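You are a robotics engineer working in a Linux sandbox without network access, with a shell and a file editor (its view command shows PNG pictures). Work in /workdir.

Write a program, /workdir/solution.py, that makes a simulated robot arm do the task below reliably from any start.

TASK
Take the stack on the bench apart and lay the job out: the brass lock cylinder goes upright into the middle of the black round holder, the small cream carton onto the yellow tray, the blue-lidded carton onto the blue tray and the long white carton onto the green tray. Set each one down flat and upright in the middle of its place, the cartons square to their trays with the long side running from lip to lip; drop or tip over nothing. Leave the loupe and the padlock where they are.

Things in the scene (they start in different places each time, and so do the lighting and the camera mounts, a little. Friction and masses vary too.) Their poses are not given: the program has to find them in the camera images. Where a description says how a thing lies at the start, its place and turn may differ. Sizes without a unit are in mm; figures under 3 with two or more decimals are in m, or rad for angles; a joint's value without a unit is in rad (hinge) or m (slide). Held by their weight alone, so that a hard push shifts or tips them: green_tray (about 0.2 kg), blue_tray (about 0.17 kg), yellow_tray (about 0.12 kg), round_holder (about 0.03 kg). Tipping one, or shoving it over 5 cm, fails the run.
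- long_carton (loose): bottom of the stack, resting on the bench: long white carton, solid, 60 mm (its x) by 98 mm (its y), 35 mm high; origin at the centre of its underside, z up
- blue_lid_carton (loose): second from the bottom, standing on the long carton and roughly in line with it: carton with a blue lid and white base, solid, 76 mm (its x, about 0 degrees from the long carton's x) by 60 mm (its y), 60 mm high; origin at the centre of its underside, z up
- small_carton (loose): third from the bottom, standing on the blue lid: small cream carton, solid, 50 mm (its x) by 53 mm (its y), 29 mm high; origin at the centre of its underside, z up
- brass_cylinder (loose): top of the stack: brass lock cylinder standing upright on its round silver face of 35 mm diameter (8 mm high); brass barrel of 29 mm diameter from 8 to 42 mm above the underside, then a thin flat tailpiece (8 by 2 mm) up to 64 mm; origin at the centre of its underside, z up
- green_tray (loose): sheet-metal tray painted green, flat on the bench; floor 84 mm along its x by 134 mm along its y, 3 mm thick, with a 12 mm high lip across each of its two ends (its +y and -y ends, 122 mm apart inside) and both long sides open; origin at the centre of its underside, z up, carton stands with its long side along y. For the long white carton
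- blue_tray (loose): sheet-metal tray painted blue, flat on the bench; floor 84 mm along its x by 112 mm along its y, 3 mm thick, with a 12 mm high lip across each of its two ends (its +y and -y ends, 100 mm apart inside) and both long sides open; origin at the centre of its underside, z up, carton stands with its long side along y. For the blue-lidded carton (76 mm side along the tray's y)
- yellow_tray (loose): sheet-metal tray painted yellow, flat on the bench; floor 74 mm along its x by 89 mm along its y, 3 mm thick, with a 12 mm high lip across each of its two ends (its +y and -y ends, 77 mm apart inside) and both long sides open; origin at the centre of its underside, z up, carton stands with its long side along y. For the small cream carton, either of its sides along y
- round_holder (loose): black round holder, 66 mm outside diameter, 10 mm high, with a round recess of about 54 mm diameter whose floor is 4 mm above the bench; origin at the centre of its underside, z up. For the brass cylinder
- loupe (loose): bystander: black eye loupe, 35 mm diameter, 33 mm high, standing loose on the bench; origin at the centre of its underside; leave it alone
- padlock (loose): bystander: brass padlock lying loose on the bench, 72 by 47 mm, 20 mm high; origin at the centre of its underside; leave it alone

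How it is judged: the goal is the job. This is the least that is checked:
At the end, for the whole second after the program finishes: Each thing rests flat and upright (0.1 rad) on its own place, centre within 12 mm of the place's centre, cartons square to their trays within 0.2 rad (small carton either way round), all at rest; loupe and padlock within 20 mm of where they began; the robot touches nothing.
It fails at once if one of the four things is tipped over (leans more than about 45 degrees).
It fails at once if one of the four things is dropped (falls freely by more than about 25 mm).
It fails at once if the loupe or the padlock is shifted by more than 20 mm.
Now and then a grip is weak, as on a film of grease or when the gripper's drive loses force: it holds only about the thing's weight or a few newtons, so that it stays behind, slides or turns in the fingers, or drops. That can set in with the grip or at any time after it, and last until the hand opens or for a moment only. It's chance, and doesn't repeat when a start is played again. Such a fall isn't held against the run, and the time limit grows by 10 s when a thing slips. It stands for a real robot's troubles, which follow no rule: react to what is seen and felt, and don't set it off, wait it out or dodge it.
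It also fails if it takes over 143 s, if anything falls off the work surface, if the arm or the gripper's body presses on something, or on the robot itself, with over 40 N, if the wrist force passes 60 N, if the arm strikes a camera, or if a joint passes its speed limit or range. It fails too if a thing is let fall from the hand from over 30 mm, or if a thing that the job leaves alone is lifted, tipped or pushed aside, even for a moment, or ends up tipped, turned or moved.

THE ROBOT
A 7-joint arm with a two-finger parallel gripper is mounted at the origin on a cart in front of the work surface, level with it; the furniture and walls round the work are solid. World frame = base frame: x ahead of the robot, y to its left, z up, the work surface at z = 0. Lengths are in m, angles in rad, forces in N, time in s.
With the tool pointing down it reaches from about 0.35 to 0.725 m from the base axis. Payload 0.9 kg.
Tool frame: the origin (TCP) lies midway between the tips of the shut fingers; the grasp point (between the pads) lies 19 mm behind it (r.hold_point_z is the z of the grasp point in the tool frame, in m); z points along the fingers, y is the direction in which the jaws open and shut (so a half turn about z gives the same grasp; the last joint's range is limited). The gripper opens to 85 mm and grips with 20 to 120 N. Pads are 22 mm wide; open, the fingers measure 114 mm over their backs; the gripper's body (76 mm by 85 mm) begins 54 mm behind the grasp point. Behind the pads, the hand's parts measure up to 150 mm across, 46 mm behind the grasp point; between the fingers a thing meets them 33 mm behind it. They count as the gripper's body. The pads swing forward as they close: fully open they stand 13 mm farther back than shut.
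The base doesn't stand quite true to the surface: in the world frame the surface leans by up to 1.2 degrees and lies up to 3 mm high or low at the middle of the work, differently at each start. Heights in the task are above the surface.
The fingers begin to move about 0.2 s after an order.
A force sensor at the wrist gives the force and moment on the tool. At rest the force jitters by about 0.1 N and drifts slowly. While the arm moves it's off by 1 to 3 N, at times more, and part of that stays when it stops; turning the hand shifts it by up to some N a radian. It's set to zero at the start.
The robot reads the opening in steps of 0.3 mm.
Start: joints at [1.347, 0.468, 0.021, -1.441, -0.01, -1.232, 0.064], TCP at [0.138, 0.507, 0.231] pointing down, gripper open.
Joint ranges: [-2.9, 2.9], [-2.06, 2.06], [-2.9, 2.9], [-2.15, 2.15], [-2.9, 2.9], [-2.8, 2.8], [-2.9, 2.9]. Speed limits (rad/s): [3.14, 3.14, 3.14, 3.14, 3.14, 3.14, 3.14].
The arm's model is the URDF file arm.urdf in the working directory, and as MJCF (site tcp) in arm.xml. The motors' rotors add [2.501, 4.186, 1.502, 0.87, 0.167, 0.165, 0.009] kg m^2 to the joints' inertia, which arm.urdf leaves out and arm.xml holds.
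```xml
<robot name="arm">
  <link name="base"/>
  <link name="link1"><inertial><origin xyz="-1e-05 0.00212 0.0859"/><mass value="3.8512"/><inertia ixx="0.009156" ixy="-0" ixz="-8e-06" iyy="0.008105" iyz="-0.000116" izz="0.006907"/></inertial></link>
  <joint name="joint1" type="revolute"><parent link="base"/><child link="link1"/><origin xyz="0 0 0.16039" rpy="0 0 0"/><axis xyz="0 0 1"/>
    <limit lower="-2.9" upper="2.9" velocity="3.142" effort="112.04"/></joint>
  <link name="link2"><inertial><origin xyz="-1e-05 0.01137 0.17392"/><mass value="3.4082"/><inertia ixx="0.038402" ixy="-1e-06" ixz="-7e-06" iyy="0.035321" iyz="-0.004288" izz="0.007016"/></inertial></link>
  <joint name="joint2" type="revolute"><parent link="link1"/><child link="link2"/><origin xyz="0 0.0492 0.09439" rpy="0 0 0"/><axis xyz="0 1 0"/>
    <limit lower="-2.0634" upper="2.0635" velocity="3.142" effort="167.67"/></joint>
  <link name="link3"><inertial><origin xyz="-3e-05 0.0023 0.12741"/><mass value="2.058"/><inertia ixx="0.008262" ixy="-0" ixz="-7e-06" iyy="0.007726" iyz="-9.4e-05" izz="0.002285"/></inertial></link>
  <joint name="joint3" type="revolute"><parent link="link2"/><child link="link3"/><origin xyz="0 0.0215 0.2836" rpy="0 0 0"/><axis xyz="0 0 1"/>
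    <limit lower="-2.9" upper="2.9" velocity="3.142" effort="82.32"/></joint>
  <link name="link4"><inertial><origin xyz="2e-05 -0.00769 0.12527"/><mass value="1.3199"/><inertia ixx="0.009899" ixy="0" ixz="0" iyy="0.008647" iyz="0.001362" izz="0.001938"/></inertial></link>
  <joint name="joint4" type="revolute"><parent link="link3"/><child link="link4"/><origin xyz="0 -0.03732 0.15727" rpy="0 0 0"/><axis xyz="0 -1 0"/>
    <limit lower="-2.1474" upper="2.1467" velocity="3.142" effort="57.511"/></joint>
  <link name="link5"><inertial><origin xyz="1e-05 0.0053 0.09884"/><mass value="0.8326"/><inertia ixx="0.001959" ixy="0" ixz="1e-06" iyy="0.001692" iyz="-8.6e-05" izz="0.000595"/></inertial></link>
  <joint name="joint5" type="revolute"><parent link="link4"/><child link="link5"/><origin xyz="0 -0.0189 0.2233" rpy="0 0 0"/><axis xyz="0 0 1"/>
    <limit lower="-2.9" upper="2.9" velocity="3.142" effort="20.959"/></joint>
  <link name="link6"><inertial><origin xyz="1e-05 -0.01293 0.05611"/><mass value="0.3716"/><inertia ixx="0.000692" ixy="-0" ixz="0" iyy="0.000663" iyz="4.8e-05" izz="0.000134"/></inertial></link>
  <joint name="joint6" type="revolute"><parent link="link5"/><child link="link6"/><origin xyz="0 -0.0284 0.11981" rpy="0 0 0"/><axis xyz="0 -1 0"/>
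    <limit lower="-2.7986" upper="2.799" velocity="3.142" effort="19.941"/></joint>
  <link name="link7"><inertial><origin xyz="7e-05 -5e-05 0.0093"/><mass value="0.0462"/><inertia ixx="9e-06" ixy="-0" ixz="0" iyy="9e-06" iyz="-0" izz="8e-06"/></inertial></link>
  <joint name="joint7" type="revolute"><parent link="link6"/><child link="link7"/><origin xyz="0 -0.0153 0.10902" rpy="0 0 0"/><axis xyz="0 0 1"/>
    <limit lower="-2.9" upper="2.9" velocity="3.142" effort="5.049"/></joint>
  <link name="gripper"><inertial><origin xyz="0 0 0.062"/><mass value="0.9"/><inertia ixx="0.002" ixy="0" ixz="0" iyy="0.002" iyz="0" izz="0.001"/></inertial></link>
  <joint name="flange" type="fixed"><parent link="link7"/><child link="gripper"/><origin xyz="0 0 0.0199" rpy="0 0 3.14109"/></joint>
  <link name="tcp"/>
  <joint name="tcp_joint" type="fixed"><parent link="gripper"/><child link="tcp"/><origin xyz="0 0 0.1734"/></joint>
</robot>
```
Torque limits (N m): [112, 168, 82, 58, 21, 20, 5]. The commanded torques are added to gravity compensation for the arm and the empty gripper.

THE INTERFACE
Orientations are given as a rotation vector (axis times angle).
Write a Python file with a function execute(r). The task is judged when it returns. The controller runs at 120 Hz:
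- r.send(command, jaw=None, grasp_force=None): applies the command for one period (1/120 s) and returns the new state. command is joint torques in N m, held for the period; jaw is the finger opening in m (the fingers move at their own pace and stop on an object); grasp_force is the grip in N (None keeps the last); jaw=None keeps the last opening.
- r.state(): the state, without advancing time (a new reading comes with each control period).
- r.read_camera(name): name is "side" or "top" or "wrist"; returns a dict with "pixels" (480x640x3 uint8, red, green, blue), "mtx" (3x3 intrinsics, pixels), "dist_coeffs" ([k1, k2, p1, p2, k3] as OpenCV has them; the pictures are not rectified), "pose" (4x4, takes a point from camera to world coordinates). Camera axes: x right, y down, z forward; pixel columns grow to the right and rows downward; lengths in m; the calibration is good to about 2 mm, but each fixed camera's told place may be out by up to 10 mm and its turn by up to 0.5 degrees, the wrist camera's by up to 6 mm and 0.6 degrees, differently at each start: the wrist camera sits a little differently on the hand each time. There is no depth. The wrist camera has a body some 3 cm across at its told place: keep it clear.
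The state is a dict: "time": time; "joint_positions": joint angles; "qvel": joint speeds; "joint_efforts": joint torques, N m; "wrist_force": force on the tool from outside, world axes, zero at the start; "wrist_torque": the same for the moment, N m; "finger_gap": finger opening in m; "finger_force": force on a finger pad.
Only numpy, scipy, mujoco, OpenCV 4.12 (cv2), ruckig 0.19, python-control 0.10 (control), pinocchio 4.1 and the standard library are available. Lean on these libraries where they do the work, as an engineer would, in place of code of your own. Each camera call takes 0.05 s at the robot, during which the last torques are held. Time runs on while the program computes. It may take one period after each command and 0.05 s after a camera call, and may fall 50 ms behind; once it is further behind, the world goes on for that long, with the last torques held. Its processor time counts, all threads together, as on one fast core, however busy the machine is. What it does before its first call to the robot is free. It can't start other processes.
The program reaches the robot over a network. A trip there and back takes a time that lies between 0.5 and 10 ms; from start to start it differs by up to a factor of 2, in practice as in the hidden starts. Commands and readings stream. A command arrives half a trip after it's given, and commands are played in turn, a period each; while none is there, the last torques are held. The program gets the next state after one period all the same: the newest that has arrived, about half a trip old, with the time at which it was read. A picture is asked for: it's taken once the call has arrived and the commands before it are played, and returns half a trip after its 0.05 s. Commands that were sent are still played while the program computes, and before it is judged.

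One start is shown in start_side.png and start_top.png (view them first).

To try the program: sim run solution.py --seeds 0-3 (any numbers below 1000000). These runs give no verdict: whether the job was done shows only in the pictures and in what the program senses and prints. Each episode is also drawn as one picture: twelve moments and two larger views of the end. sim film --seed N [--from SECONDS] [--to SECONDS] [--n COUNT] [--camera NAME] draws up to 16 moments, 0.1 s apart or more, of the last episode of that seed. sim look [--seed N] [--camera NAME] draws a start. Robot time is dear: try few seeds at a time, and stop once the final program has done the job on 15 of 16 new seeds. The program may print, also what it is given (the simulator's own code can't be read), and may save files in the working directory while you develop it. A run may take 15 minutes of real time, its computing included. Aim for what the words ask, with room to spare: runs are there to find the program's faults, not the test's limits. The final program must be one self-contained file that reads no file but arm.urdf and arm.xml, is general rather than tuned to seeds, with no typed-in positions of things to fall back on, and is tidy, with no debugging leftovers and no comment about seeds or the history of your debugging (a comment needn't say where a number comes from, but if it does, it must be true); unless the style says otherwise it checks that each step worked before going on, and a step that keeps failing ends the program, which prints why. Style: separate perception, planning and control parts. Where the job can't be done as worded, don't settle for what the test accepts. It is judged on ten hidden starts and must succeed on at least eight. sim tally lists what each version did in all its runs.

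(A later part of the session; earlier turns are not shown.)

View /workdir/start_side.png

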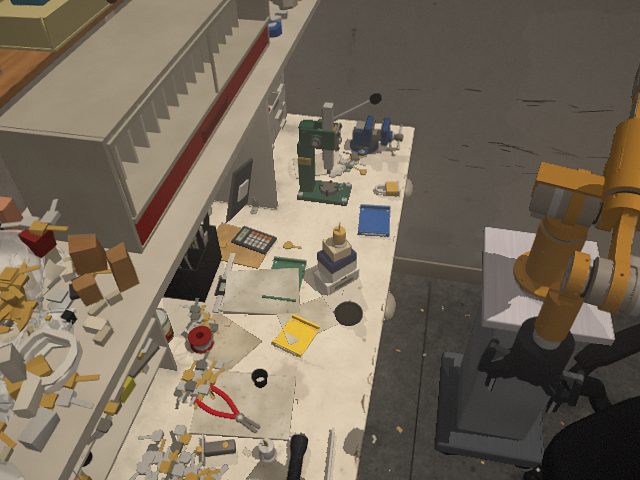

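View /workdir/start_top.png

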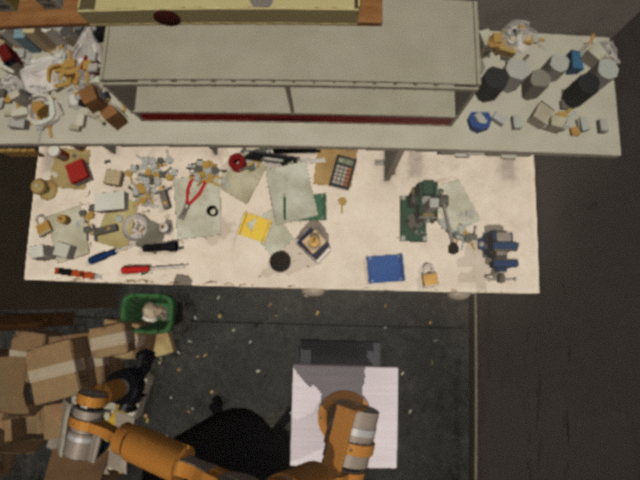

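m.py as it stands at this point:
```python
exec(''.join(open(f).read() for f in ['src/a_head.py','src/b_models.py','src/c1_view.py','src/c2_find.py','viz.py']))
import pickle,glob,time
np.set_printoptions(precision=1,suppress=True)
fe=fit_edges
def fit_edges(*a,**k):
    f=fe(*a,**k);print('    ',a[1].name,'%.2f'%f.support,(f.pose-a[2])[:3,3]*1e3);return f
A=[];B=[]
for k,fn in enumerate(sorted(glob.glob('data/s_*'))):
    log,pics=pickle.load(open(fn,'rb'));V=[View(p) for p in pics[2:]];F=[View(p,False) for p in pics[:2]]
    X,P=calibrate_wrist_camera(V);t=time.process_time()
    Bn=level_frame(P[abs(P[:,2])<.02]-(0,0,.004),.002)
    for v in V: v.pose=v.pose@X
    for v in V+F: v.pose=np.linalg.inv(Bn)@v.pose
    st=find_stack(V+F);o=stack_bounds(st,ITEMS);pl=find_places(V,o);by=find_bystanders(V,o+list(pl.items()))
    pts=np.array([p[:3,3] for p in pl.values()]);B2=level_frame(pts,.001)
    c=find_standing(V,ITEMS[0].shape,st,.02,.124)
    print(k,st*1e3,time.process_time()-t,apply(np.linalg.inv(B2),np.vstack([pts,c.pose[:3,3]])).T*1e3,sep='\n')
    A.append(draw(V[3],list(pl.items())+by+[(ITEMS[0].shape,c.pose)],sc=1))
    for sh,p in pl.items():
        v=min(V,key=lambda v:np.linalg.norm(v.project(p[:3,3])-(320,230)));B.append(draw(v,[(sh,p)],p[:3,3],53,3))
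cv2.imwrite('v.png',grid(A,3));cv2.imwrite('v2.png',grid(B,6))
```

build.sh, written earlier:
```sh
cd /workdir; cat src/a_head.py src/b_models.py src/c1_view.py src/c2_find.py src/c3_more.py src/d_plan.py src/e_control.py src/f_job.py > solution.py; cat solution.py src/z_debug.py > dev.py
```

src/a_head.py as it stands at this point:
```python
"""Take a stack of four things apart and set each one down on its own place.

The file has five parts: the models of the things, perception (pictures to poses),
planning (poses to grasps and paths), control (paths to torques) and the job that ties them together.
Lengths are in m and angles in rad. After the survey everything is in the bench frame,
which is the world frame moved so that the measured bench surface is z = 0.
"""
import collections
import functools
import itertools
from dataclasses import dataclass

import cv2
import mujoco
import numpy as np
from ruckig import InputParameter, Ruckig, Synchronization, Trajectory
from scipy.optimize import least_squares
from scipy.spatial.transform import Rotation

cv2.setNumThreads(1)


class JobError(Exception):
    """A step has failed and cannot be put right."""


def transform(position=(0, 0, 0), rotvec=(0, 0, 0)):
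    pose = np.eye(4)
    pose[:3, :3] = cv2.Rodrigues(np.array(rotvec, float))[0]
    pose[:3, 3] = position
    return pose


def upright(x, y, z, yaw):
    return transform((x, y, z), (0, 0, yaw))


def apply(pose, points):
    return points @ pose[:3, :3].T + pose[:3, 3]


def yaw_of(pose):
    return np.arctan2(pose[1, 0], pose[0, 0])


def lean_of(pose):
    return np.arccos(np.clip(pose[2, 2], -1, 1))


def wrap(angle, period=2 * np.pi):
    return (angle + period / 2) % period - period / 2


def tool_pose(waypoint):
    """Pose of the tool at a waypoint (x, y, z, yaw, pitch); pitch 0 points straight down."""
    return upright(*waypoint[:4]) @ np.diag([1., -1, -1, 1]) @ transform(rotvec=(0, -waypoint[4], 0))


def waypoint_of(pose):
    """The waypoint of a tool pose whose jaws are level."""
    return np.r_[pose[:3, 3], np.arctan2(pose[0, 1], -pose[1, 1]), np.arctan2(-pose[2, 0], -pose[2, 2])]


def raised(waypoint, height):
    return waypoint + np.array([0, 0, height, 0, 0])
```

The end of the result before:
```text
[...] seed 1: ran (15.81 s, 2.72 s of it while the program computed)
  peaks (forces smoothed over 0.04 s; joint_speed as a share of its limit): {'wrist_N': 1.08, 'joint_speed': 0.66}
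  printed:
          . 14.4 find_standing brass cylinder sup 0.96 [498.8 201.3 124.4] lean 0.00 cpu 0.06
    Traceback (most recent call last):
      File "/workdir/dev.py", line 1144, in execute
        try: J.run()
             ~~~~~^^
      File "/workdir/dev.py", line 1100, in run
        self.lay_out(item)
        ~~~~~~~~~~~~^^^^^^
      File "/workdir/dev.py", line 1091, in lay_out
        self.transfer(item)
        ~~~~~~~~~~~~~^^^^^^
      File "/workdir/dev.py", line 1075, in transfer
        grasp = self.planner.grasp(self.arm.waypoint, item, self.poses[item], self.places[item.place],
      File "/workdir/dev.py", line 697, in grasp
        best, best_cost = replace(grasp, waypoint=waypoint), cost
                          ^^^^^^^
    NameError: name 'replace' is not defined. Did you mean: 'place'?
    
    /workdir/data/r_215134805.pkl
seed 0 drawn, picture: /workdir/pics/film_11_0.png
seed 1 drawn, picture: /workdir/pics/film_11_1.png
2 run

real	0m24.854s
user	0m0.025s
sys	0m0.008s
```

```bash
cd /workdir; sed -i 's/^from dataclasses import dataclass$/from dataclasses import dataclass, replace/' src/a_head.py; sh build.sh; time sim run dev.py --seeds 0-1
```

```text
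seed 0: ran (76.03 s, 4.45 s of it while the program computed)
  peaks (forces smoothed over 0.04 s; joint_speed as a share of its limit): {'wrist_N': 12.08, 'joint_speed': 0.66}
  printed:
          . 14.2 find_standing brass cylinder sup 0.95 [543.  283.9 123.7] lean 0.00 cpu 0.06
          . 18.1 find_in_hand brass cylinder sup 0.70 d [-0.9 -0.1  2.2] rot [ 0.  -2.5  0. ] gap 28.3 cpu 0.10
          . 20.0 find_in_hand brass cylinder sup 0.75 d [ 0.4  0.1 -2.3] rot [0.  1.5 0. ] gap 27.3 cpu 0.10
          . touch True at 1.5 mm
          . 25.8 find_standing brass cylinder sup 0.90 [502.4 419.    6.4] lean 0.00 cpu 0.06
      25.8 s  brass cylinder: 0.8 mm from the middle of the round holder, 0.000 rad off square, leaning 0.00 rad
          . 28.5 find_standing small carton sup 0.91 [542.2 281.5  95.3] lean 0.00 cpu 0.17
          . 31.4 find_in_hand small carton sup 0.96 d [-1.6  0.2 13.7] rot [ 0.  -0.8 -0. ] gap 52.8 cpu 0.10
      31.4 s  small carton: did not come up with the hand
          . touch False at -3.9 mm
      32.5 s  small carton: no firm touch felt on setting down
          . 36.0 find_standing small carton sup 0.88 [542.  281.2  95.5] lean 0.00 cpu 0.16
      36.0 s  small carton: 393.7 mm from the middle of the yellow tray, 0.506 rad off square, leaning 0.00 rad
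          . 39.4 find_in_hand small carton sup 0.91 d [-2.1  0.1  1.8] rot [-0.  -1.1 -0. ] gap 52.2 cpu 0.01
          . 41.4 find_in_hand small carton sup 0.78 d [-0.  -0.1 -0.1] rot [-0.   0.1 -0. ] gap 52.2 cpu 0.10
          . touch True at -0.5 mm
          . 47.6 find_standing small carton sup 0.78 [450.5 -99.8   3.2] lean 0.00 cpu 0.17
      47.6 s  small carton: 0.8 mm from the middle of the yellow tray, 0.003 rad off square, leaning 0.00 rad
          . 51.1 find_standing blue-lidded carton sup 0.81 [546.9 277.1  33.4] lean 0.00 cpu 0.24
          . 54.7 find_in_hand blue-lidded carton sup 0.65 d [-3.4  0.1 -0.5] rot [ 0.  -1.1 -0. ] gap 59.5 cpu 0.13
          . 56.4 find_in_hand blue-lidded carton sup 0.74 d [ 0.2 -0.   0. ] rot [-0.   0.1 -0. ] gap 59.5 cpu 0.12
          . touch True at 0.2 mm
          . 61.2 find_standing blue-lidded carton sup 0.75 [465.8  44.9   3.3] lean 0.00 cpu 0.25
      61.2 s  blue-lidded carton: 1.5 mm from the middle of the blue tray, 0.000 rad off square, leaning 0.00 rad
          . 64.5 find_standing long carton sup 0.82 [545.8 274.4  -1.9] lean 0.00 cpu 0.27
          . 67.3 find_in_hand long carton sup 0.77 d [-0.8  1.2  2.3] rot [0.  0.1 0.1] gap 59.1 cpu 0.11
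          . 69.1 find_in_hand long carton sup 0.91 d [-1.   1.2  1.5] rot [ 0.  -0.4  0.1] gap 59.1 cpu 0.01
          . touch True at -2.2 mm
          . 74.1 find_standing long carton sup 0.72 [604.2 105.6   1.2] lean 0.00 cpu 0.27
      74.1 s  long carton: 0.7 mm from the middle of the green tray, 0.006 rad off square, leaning 0.00 rad
      74.1 s  done: all four things are in their places
    /workdir/data/r_215406980.pkl
seed 1: ran (58.19 s, 3.52 s of it while the program computed)
  peaks (forces smoothed over 0.04 s; joint_speed as a share of its limit): {'wrist_N': 10.56, 'joint_speed': 0.75}
  printed:
          . 14.2 find_standing brass cylinder sup 0.96 [498.8 201.3 124.4] lean 0.00 cpu 0.06
          . 17.2 find_in_hand brass cylinder sup 0.93 d [-17.   -0.3  12.2] rot [ -0.  -31.7  -0. ] gap 27.3 cpu 0.10
      17.2 s  brass cylinder: did not come up with the hand
          . touch False at -3.8 mm
      18.3 s  brass cylinder: no firm touch felt on setting down
          . 21.8 find_standing brass cylinder sup 0.91 [498.9 201.1 124.3] lean 0.00 cpu 0.06
      21.8 s  brass cylinder: 149.9 mm from the middle of the round holder, 0.000 rad off square, leaning 0.00 rad
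          . 24.7 find_in_hand brass cylinder sup 0.94 d [-16.9  -0.2  12.9] rot [ -0.  -31.1  -0. ] gap 27.3 cpu 0.10
      24.7 s  brass cylinder: did not come up with the hand
          . touch False at -3.9 mm
      25.8 s  brass cylinder: no firm touch felt on setting down
          . 29.3 find_standing brass cylinder sup 0.94 [498.7 201.  124.4] lean 0.00 cpu 0.06
      29.3 s  brass cylinder: 150.1 mm from the middle of the round holder, 0.000 rad off square, leaning 0.00 rad
          . 32.3 find_in_hand brass cylinder sup 0.93 d [-17.1  -0.3  12.4] rot [ -0.  -31.7  -0. ] gap 27.3 cpu 0.11
      32.3 s  brass cylinder: did not come up with the hand
          . touch False at -3.9 mm
      33.4 s  brass cylinder: no firm touch felt on setting down
          . 37.0 find_standing brass cylinder sup 0.90 [498.8 200.9 124.5] lean 0.00 cpu 0.06
      37.0 s  brass cylinder: 150.2 mm from the middle of the round holder, 0.000 rad off square, leaning 0.00 rad
          . 39.8 find_in_hand brass cylinder sup 0.88 d [-16.1  -0.2  11.3] rot [ -0.  -31.1  -0. ] gap 27.3 cpu 0.10
      39.8 s  brass cylinder: did not come up with the hand
          . touch False at -3.9 mm
      40.9 s  brass cylinder: no firm touch felt on setting down
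          . 44.4 find_standing brass cylinder sup 0.96 [498.6 200.7 124.5] lean 0.00 cpu 0.06
      44.4 s  brass cylinder: 150.4 mm from the middle of the round holder, 0.000 rad off square, leaning 0.00 rad
          . 47.4 find_in_hand brass cylinder sup 0.81 d [ 0.6 -0.  -0.5] rot [-0.  -2.9 -0. ] gap 27.0 cpu 0.10
          . 49.3 find_in_hand brass cylinder sup 0.92 d [-20.   -0.  -14.3] rot [ -0.  -35.7  -0. ] gap 27.0 cpu 0.12
          . 52.0 find_in_hand brass cylinder sup 0.92 d [-0.7 -0.  -0.3] rot [-0.  -1.4 -0. ] gap 27.0 cpu 0.01
          . 56.6 find_standing brass cylinder sup 0.44 [618.1 274.3  17.3] lean 0.00 cpu 0.07
      56.6 s  brass cylinder: 20.3 mm from the middle of the round holder, 0.000 rad off square, leaning 0.08 rad
      56.6 s  stopped: the brass cylinder is not in its place after 5 attempts
    /workdir/data/r_215387220.pkl
seed 0 drawn, picture: /workdir/pics/film_13_0.png
seed 1 drawn, picture: /workdir/pics/film_13_1.png
2 run

real	1m33.417s
user	0m0.031s
sys	0m0.010s
```

```bash
cd /workdir; cat > show.py <<'E'
import sys,pickle
exec(open('solution.py').read()+open('viz.py').read())
SH={i.shape.name:i.shape for i in ITEMS}
ims=[]
for fn in sys.argv[2:]:
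    fn,*rng=fn.split(':'); lo,hi=map(float,rng) if rng else (0,999)
    for c in pickle.load(open(f'data/r_{fn}.pkl','rb'))['calls']:
        if sys.argv[1] in c['fn'] and lo<=c['t']<=hi:
            pose=c['args'][0]@c['pose'] if c['fn']=='find_in_hand' else c['pose']; sh=SH[c['shape']]
            for v in c['views']:
                im=draw(View(v),[(sh,pose)],apply(pose,sh.centre),128,1.5); cv2.putText(im,'%.1f %.2f'%(c['t'],c['support']),(5,20),0,.6,(255,0,255),2); ims.append(im)
cv2.imwrite('v.png',grid(ims,5))
E
python show.py hand 215406980 215387220:0:18 215387220:45:60; cp v.png v2.png;  python show.py standing 215406980 215387220:50:60
```

View /workdir/v2.png

View /workdir/v.png

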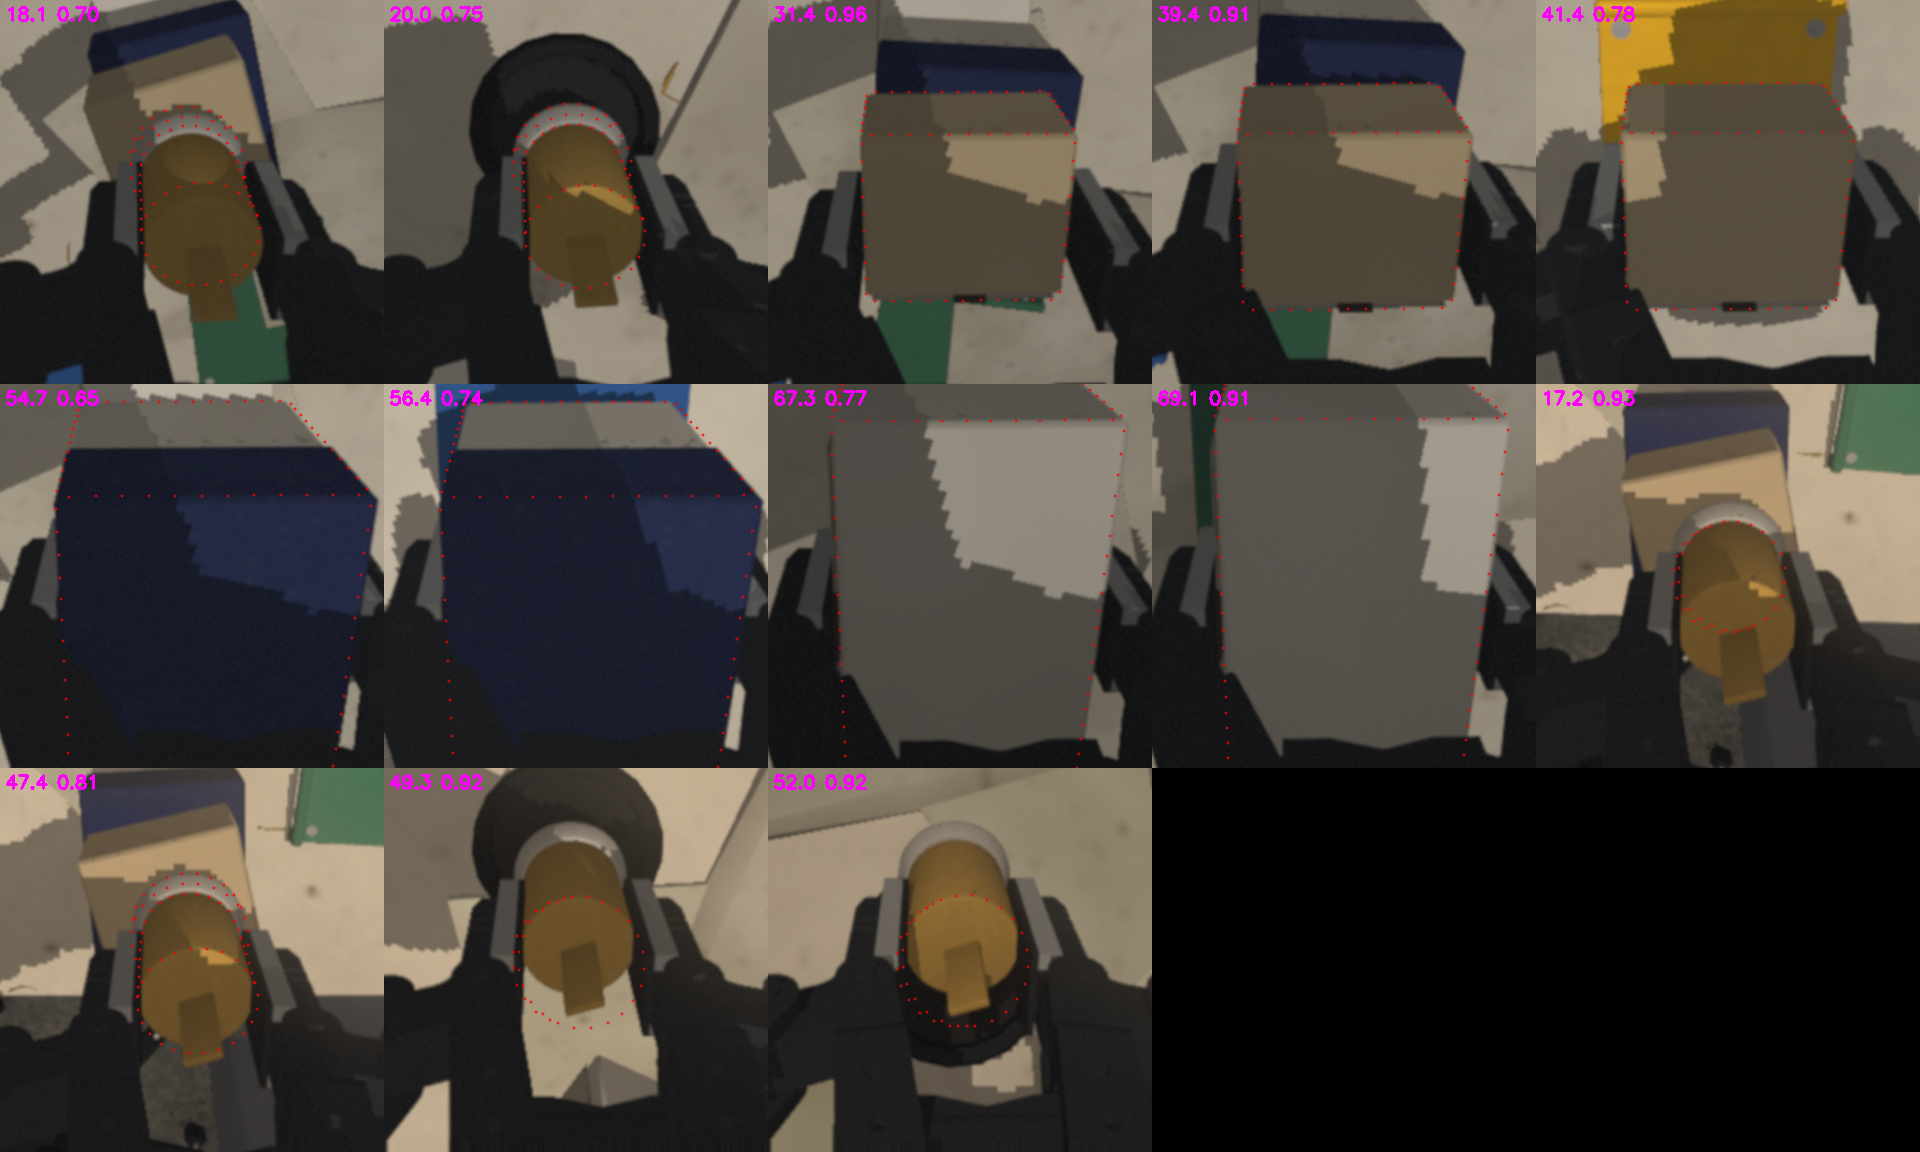

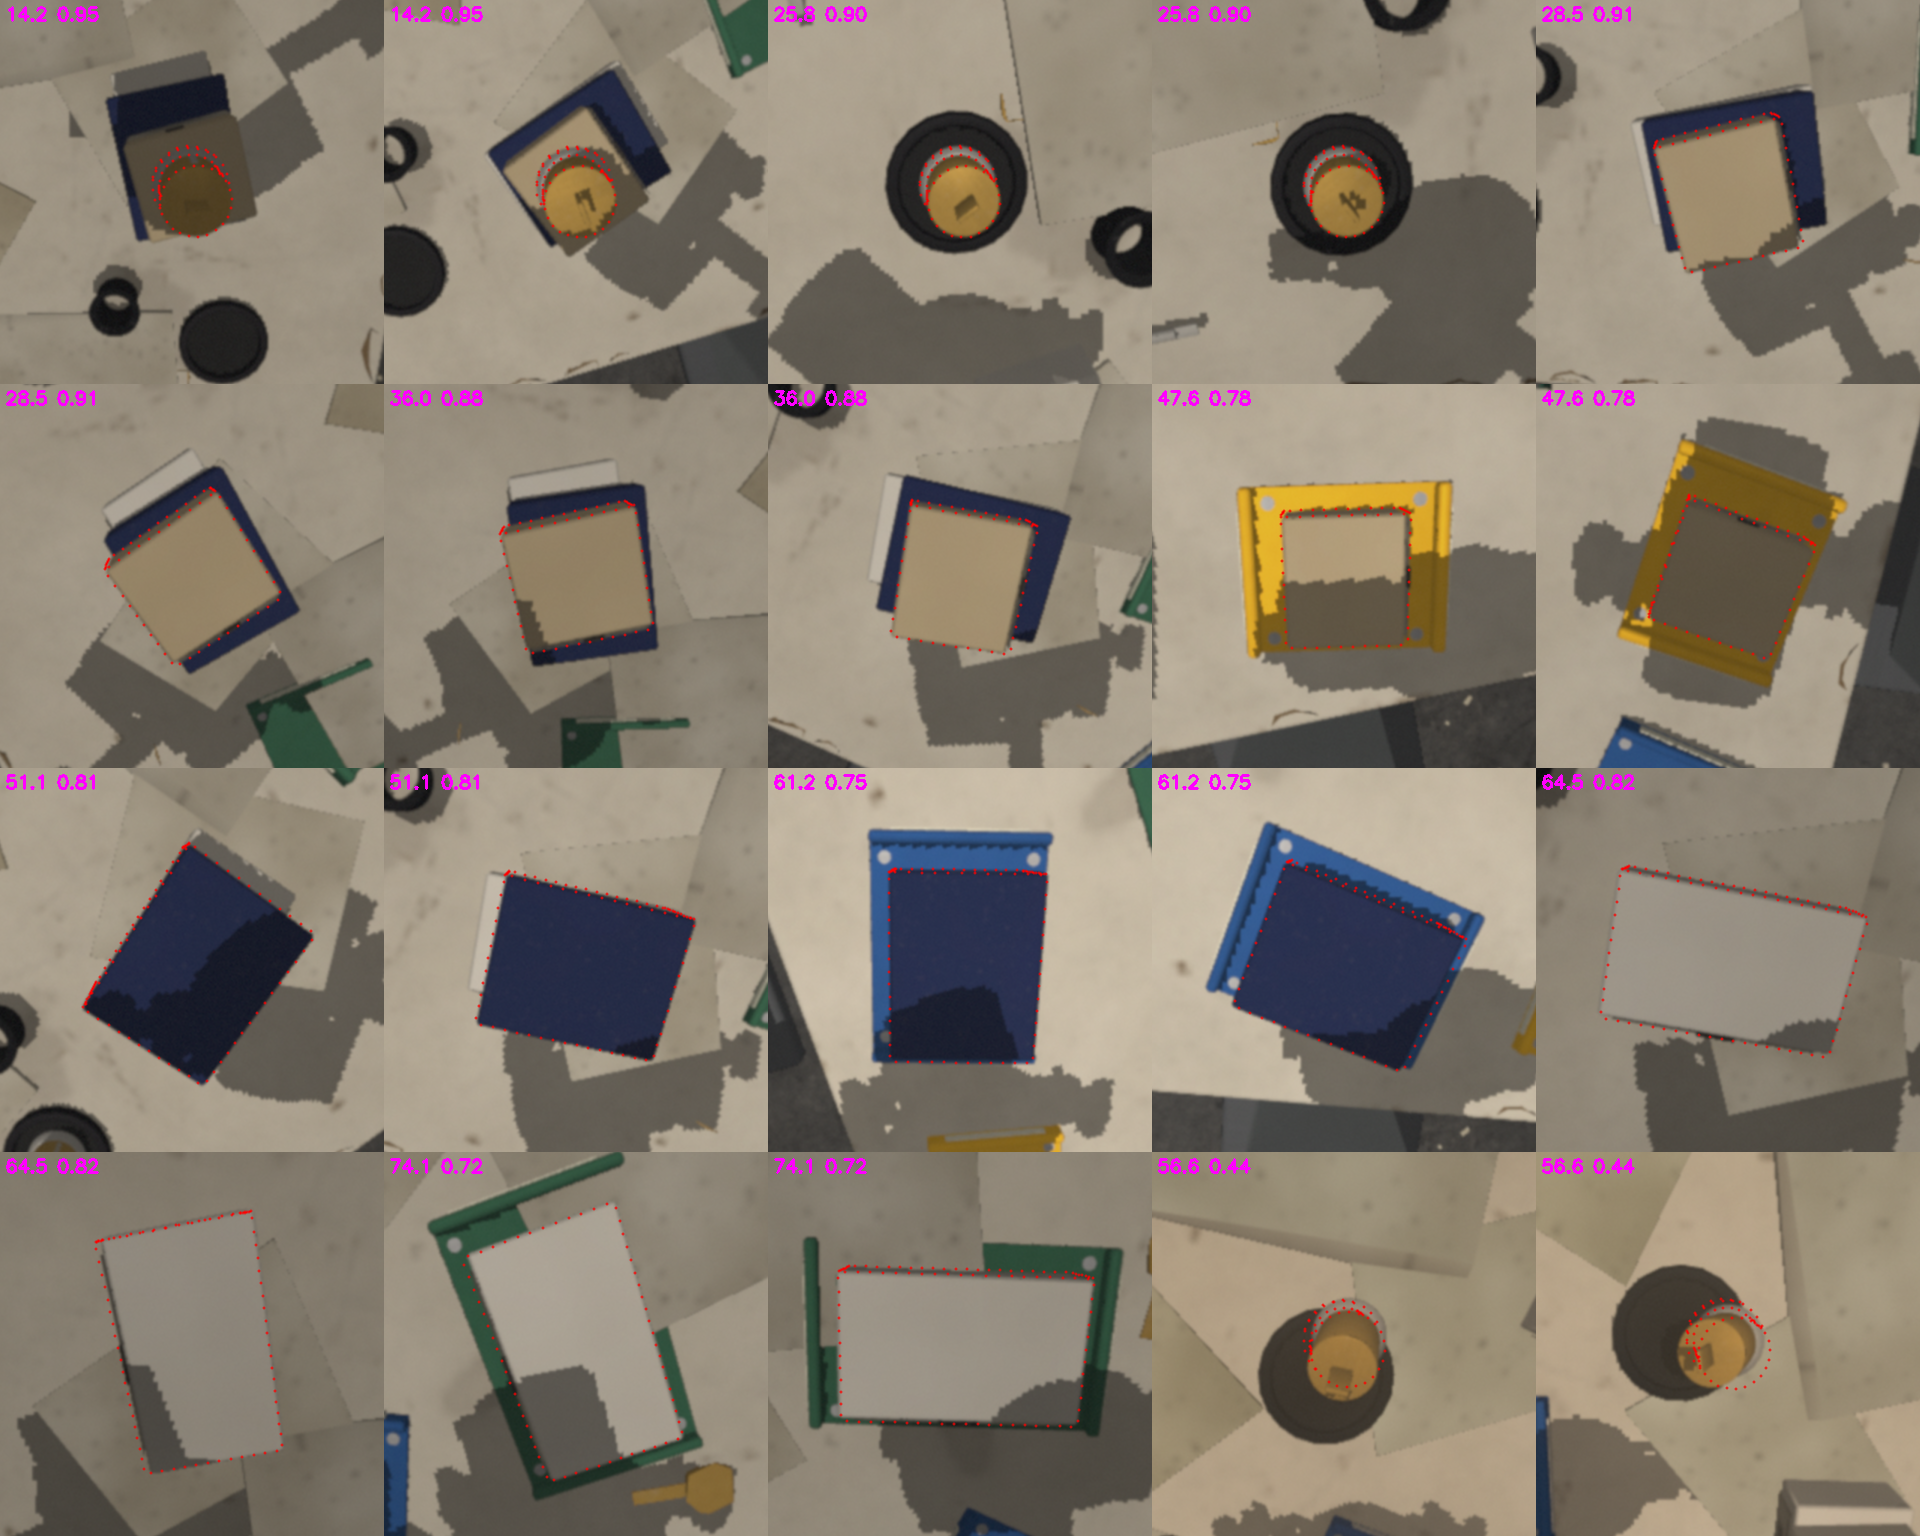

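```bash
cd /workdir; cat > m.py <<'E'
import sys,pickle,glob
exec(open('solution.py').read()+open('viz.py').read())
np.set_printoptions(precision=1,suppress=True)
S=[]
for fn in sorted(glob.glob('data/s_*'))+['data/r_215406980.pkl']:
    d=pickle.load(open(fn,'rb'));pics=d[1] if 's_' in fn else d['pics'];V=[View(p) for p in pics[2:]];F=[View(p,None) for p in pics[:2]]
    X,P=calibrate_wrist_camera(V);Bn=level_frame(P[abs(P[:,2])<.02]-(0,0,.004),.002)
    for v in V: v.pose=v.pose@X
    for v in V+F: v.pose=np.linalg.inv(Bn)@v.pose
    st=find_stack(V+F);o=stack_bounds(st,ITEMS);pl=find_places(V,o)
    oth=[];ps=[]
    for it in ITEMS[:3]:
        f=find_standing(V,it.shape,st,.02,it.level,oth);ps.append((f.pose,list(oth)));oth.append((it.hull,f.pose))
    print(np.array([p[:3,3] for p in pl.values()]+[p[:3,3] for p,_ in ps]).T*1e3)
    S.append((V,ps,pl,o))
def ev(k,sh): 
    fs=[fit_edges(V,sh,ps[k][0],STANDING,ps[k][1],reaches=(3,2,1)) for V,ps,_,_ in S];return '%.2f z %.1f'%(np.mean([f.support for f in fs]),np.mean([f.pose[2,3]*1e3 for f in fs]))
for d in (.027,.028,.029):
  for h in (.005,.0065,.008): print('cyl',d,h,ev(0,Shape('','',disc(.035,0,h),disc(d,.008,.042))))
for ins in (0,.002,.003,.004):
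  for h in (.034,.036,.038): print('blue',ins,h,ev(2,Shape('','',box(.06-ins,.076-ins,0,h+.004),box(.06,.076,h,.06))))
for w in (.004,.005,.006):
 for h in (.011,.012,.013):
  for b in (0,.0025):
    fs=[]
    for V,ps,pl,o in S:
      for sh,p in list(pl.items())[1:]:
        x,y=sh.size[:2]; fs.append(fit_edges(V,Shape('','',box(x,y,b,.003),*(box(x,w,.003,h,(0,s*(y/2-.003))) for s in(-1,1))),p,STANDING,o,reaches=(3,2,1)))
    print('tray',w,h,b,'%.2f z %.1f sd %.2f'%(np.mean([f.support for f in fs]),np.mean([f.pose[2,3]*1e3 for f in fs]),np.std([f.pose[2,3]*1e3 for f in fs])))
E
OMP_NUM_THREADS=1 python m.py
cat > pl.py <<'E'
import sys,pickle,numpy as np,matplotlib.pyplot as plt
fn,lo,hi=sys.argv[1].split(':');log=[l for l in pickle.load(open(f'data/r_{fn}.pkl','rb'))['log'] if float(lo)<l['time']<float(hi)]
g=lambda k:np.array([l[k] for l in log]);t=g('time');f,a=plt.subplots(5,figsize=(18,11),sharex=True)
a[0].plot(t,g('wrist_force'));a[1].plot(t,g('finger_force'));a[2].plot(t,g('finger_gap'));a[3].plot(t,g('wp')[:,2]);a[4].plot(t,g('qd')-g('joint_positions'))
for x in a:x.grid()
plt.tight_layout();plt.savefig('v2.png',dpi=90)
E
python pl.py 215406980:14:80
```

View /workdir/v2.png

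```text
[[ 480.5  605.   627.2  458.6  486.6  488.4  483.9]
 [ 150.5   58.4  323.5 -100.8  402.9  403.5  400.5]
 [  -1.9   -0.7   -0.    -0.6  125.7   96.9   35.6]]
[[ 632.   553.2  447.   436.2  554.7  557.2  554.2]
 [  71.7  356.7   65.4 -105.2  245.8  241.4  243.4]
 [  -3.7    0.1   -1.2   -2.   123.1   95.1   34.4]]
[[476.3 447.7 610.5 544.4 483.8 486.9 483. ]
 [438.4 164.7  73.8 305.7 -85.5 -88.8 -95.3]
 [ -1.2  -0.3  -1.5   0.2 123.5  95.9  34.5]]
[[455.3 453.3 614.5 564.9 532.4 531.2 533.2]
 [-20.6 329.8 336.  -11.2 198.8 202.  200. ]
 [ -1.6   1.5   0.3  -1.  123.9  95.3  34.6]]
[[561.6 575.1 581.4 453.5 460.6 455.9 458.2]
 [444.1 273.9  -8.1 -83.7 148.9 146.7 150.5]
 [ -0.1   0.5  -1.4   0.  124.6  95.3  36.1]]
[[449.6 590.4 616.8 474.5 499.2 494.1 493.6]
 [ -2.  -18.6 225.7 125.9 276.7 276.2 277.9]
 [ -1.8  -2.2  -2.   -0.4 124.2  96.4  36.8]]
[[ 501.9  450.4  465.   604.1  543.4  542.6  546.1]
 [ 419.3 -101.7   43.5  105.3  283.3  281.8  277. ]
 [   0.1   -1.3   -0.3   -1.2  125.2   97.2   38.5]]
cyl 0.027 0.005 0.49 z 124.4
cyl 0.027 0.0065 0.47 z 124.4
cyl 0.027 0.008 0.46 z 124.6
cyl 0.028 0.005 0.60 z 124.4
cyl 0.028 0.0065 0.59 z 124.4
cyl 0.028 0.008 0.59 z 124.5
cyl 0.029 0.005 0.58 z 124.2
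cyl 0.029 0.0065 0.58 z 124.2
cyl 0.029 0.008 0.58 z 124.3
blue 0 0.034 0.41 z 36.3
blue 0 0.036 0.41 z 36.0
blue 0 0.038 0.42 z 35.6
blue 0.002 0.034 0.42 z 36.9
blue 0.002 0.036 0.47 z 36.7
blue 0.002 0.038 0.48 z 36.1
blue 0.003 0.034 0.42 z 36.8
blue 0.003 0.036 0.50 z 36.9
blue 0.003 0.038 0.52 z 36.2
blue 0.004 0.034 0.43 z 36.7
blue 0.004 0.036 0.50 z 36.9
blue 0.004 0.038 0.53 z 36.2
tray 0.004 0.011 0 0.62 z -0.3 sd 0.90
tray 0.004 0.011 0.0025 0.64 z -0.4 sd 0.93
tray 0.004 0.012 0 0.64 z -0.9 sd 0.89
tray 0.004 0.012 0.0025 0.66 z -0.9 sd 0.92
tray 0.004 0.013 0 0.64 z -1.4 sd 0.92
tray 0.004 0.013 0.0025 0.66 z -1.4 sd 0.94
tray 0.005 0.011 0 0.64 z -0.3 sd 1.06
tray 0.005 0.011 0.0025 0.66 z -0.5 sd 1.10
tray 0.005 0.012 0 0.65 z -0.9 sd 1.00
tray 0.005 0.012 0.0025 0.67 z -1.0 sd 1.05
tray 0.005 0.013 0 0.64 z -1.5 sd 0.93
tray 0.005 0.013 0.0025 0.66 z -1.5 sd 0.94
tray 0.006 0.011 0 0.61 z -0.5 sd 1.20
tray 0.006 0.011 0.0025 0.62 z -0.7 sd 1.22
tray 0.006 0.012 0 0.60 z -0.9 sd 1.11
tray 0.006 0.012 0.0025 0.62 z -1.1 sd 1.13
tray 0.006 0.013 0 0.59 z -1.2 sd 1.12
tray 0.006 0.013 0.0025 0.61 z -1.4 sd 1.09
```

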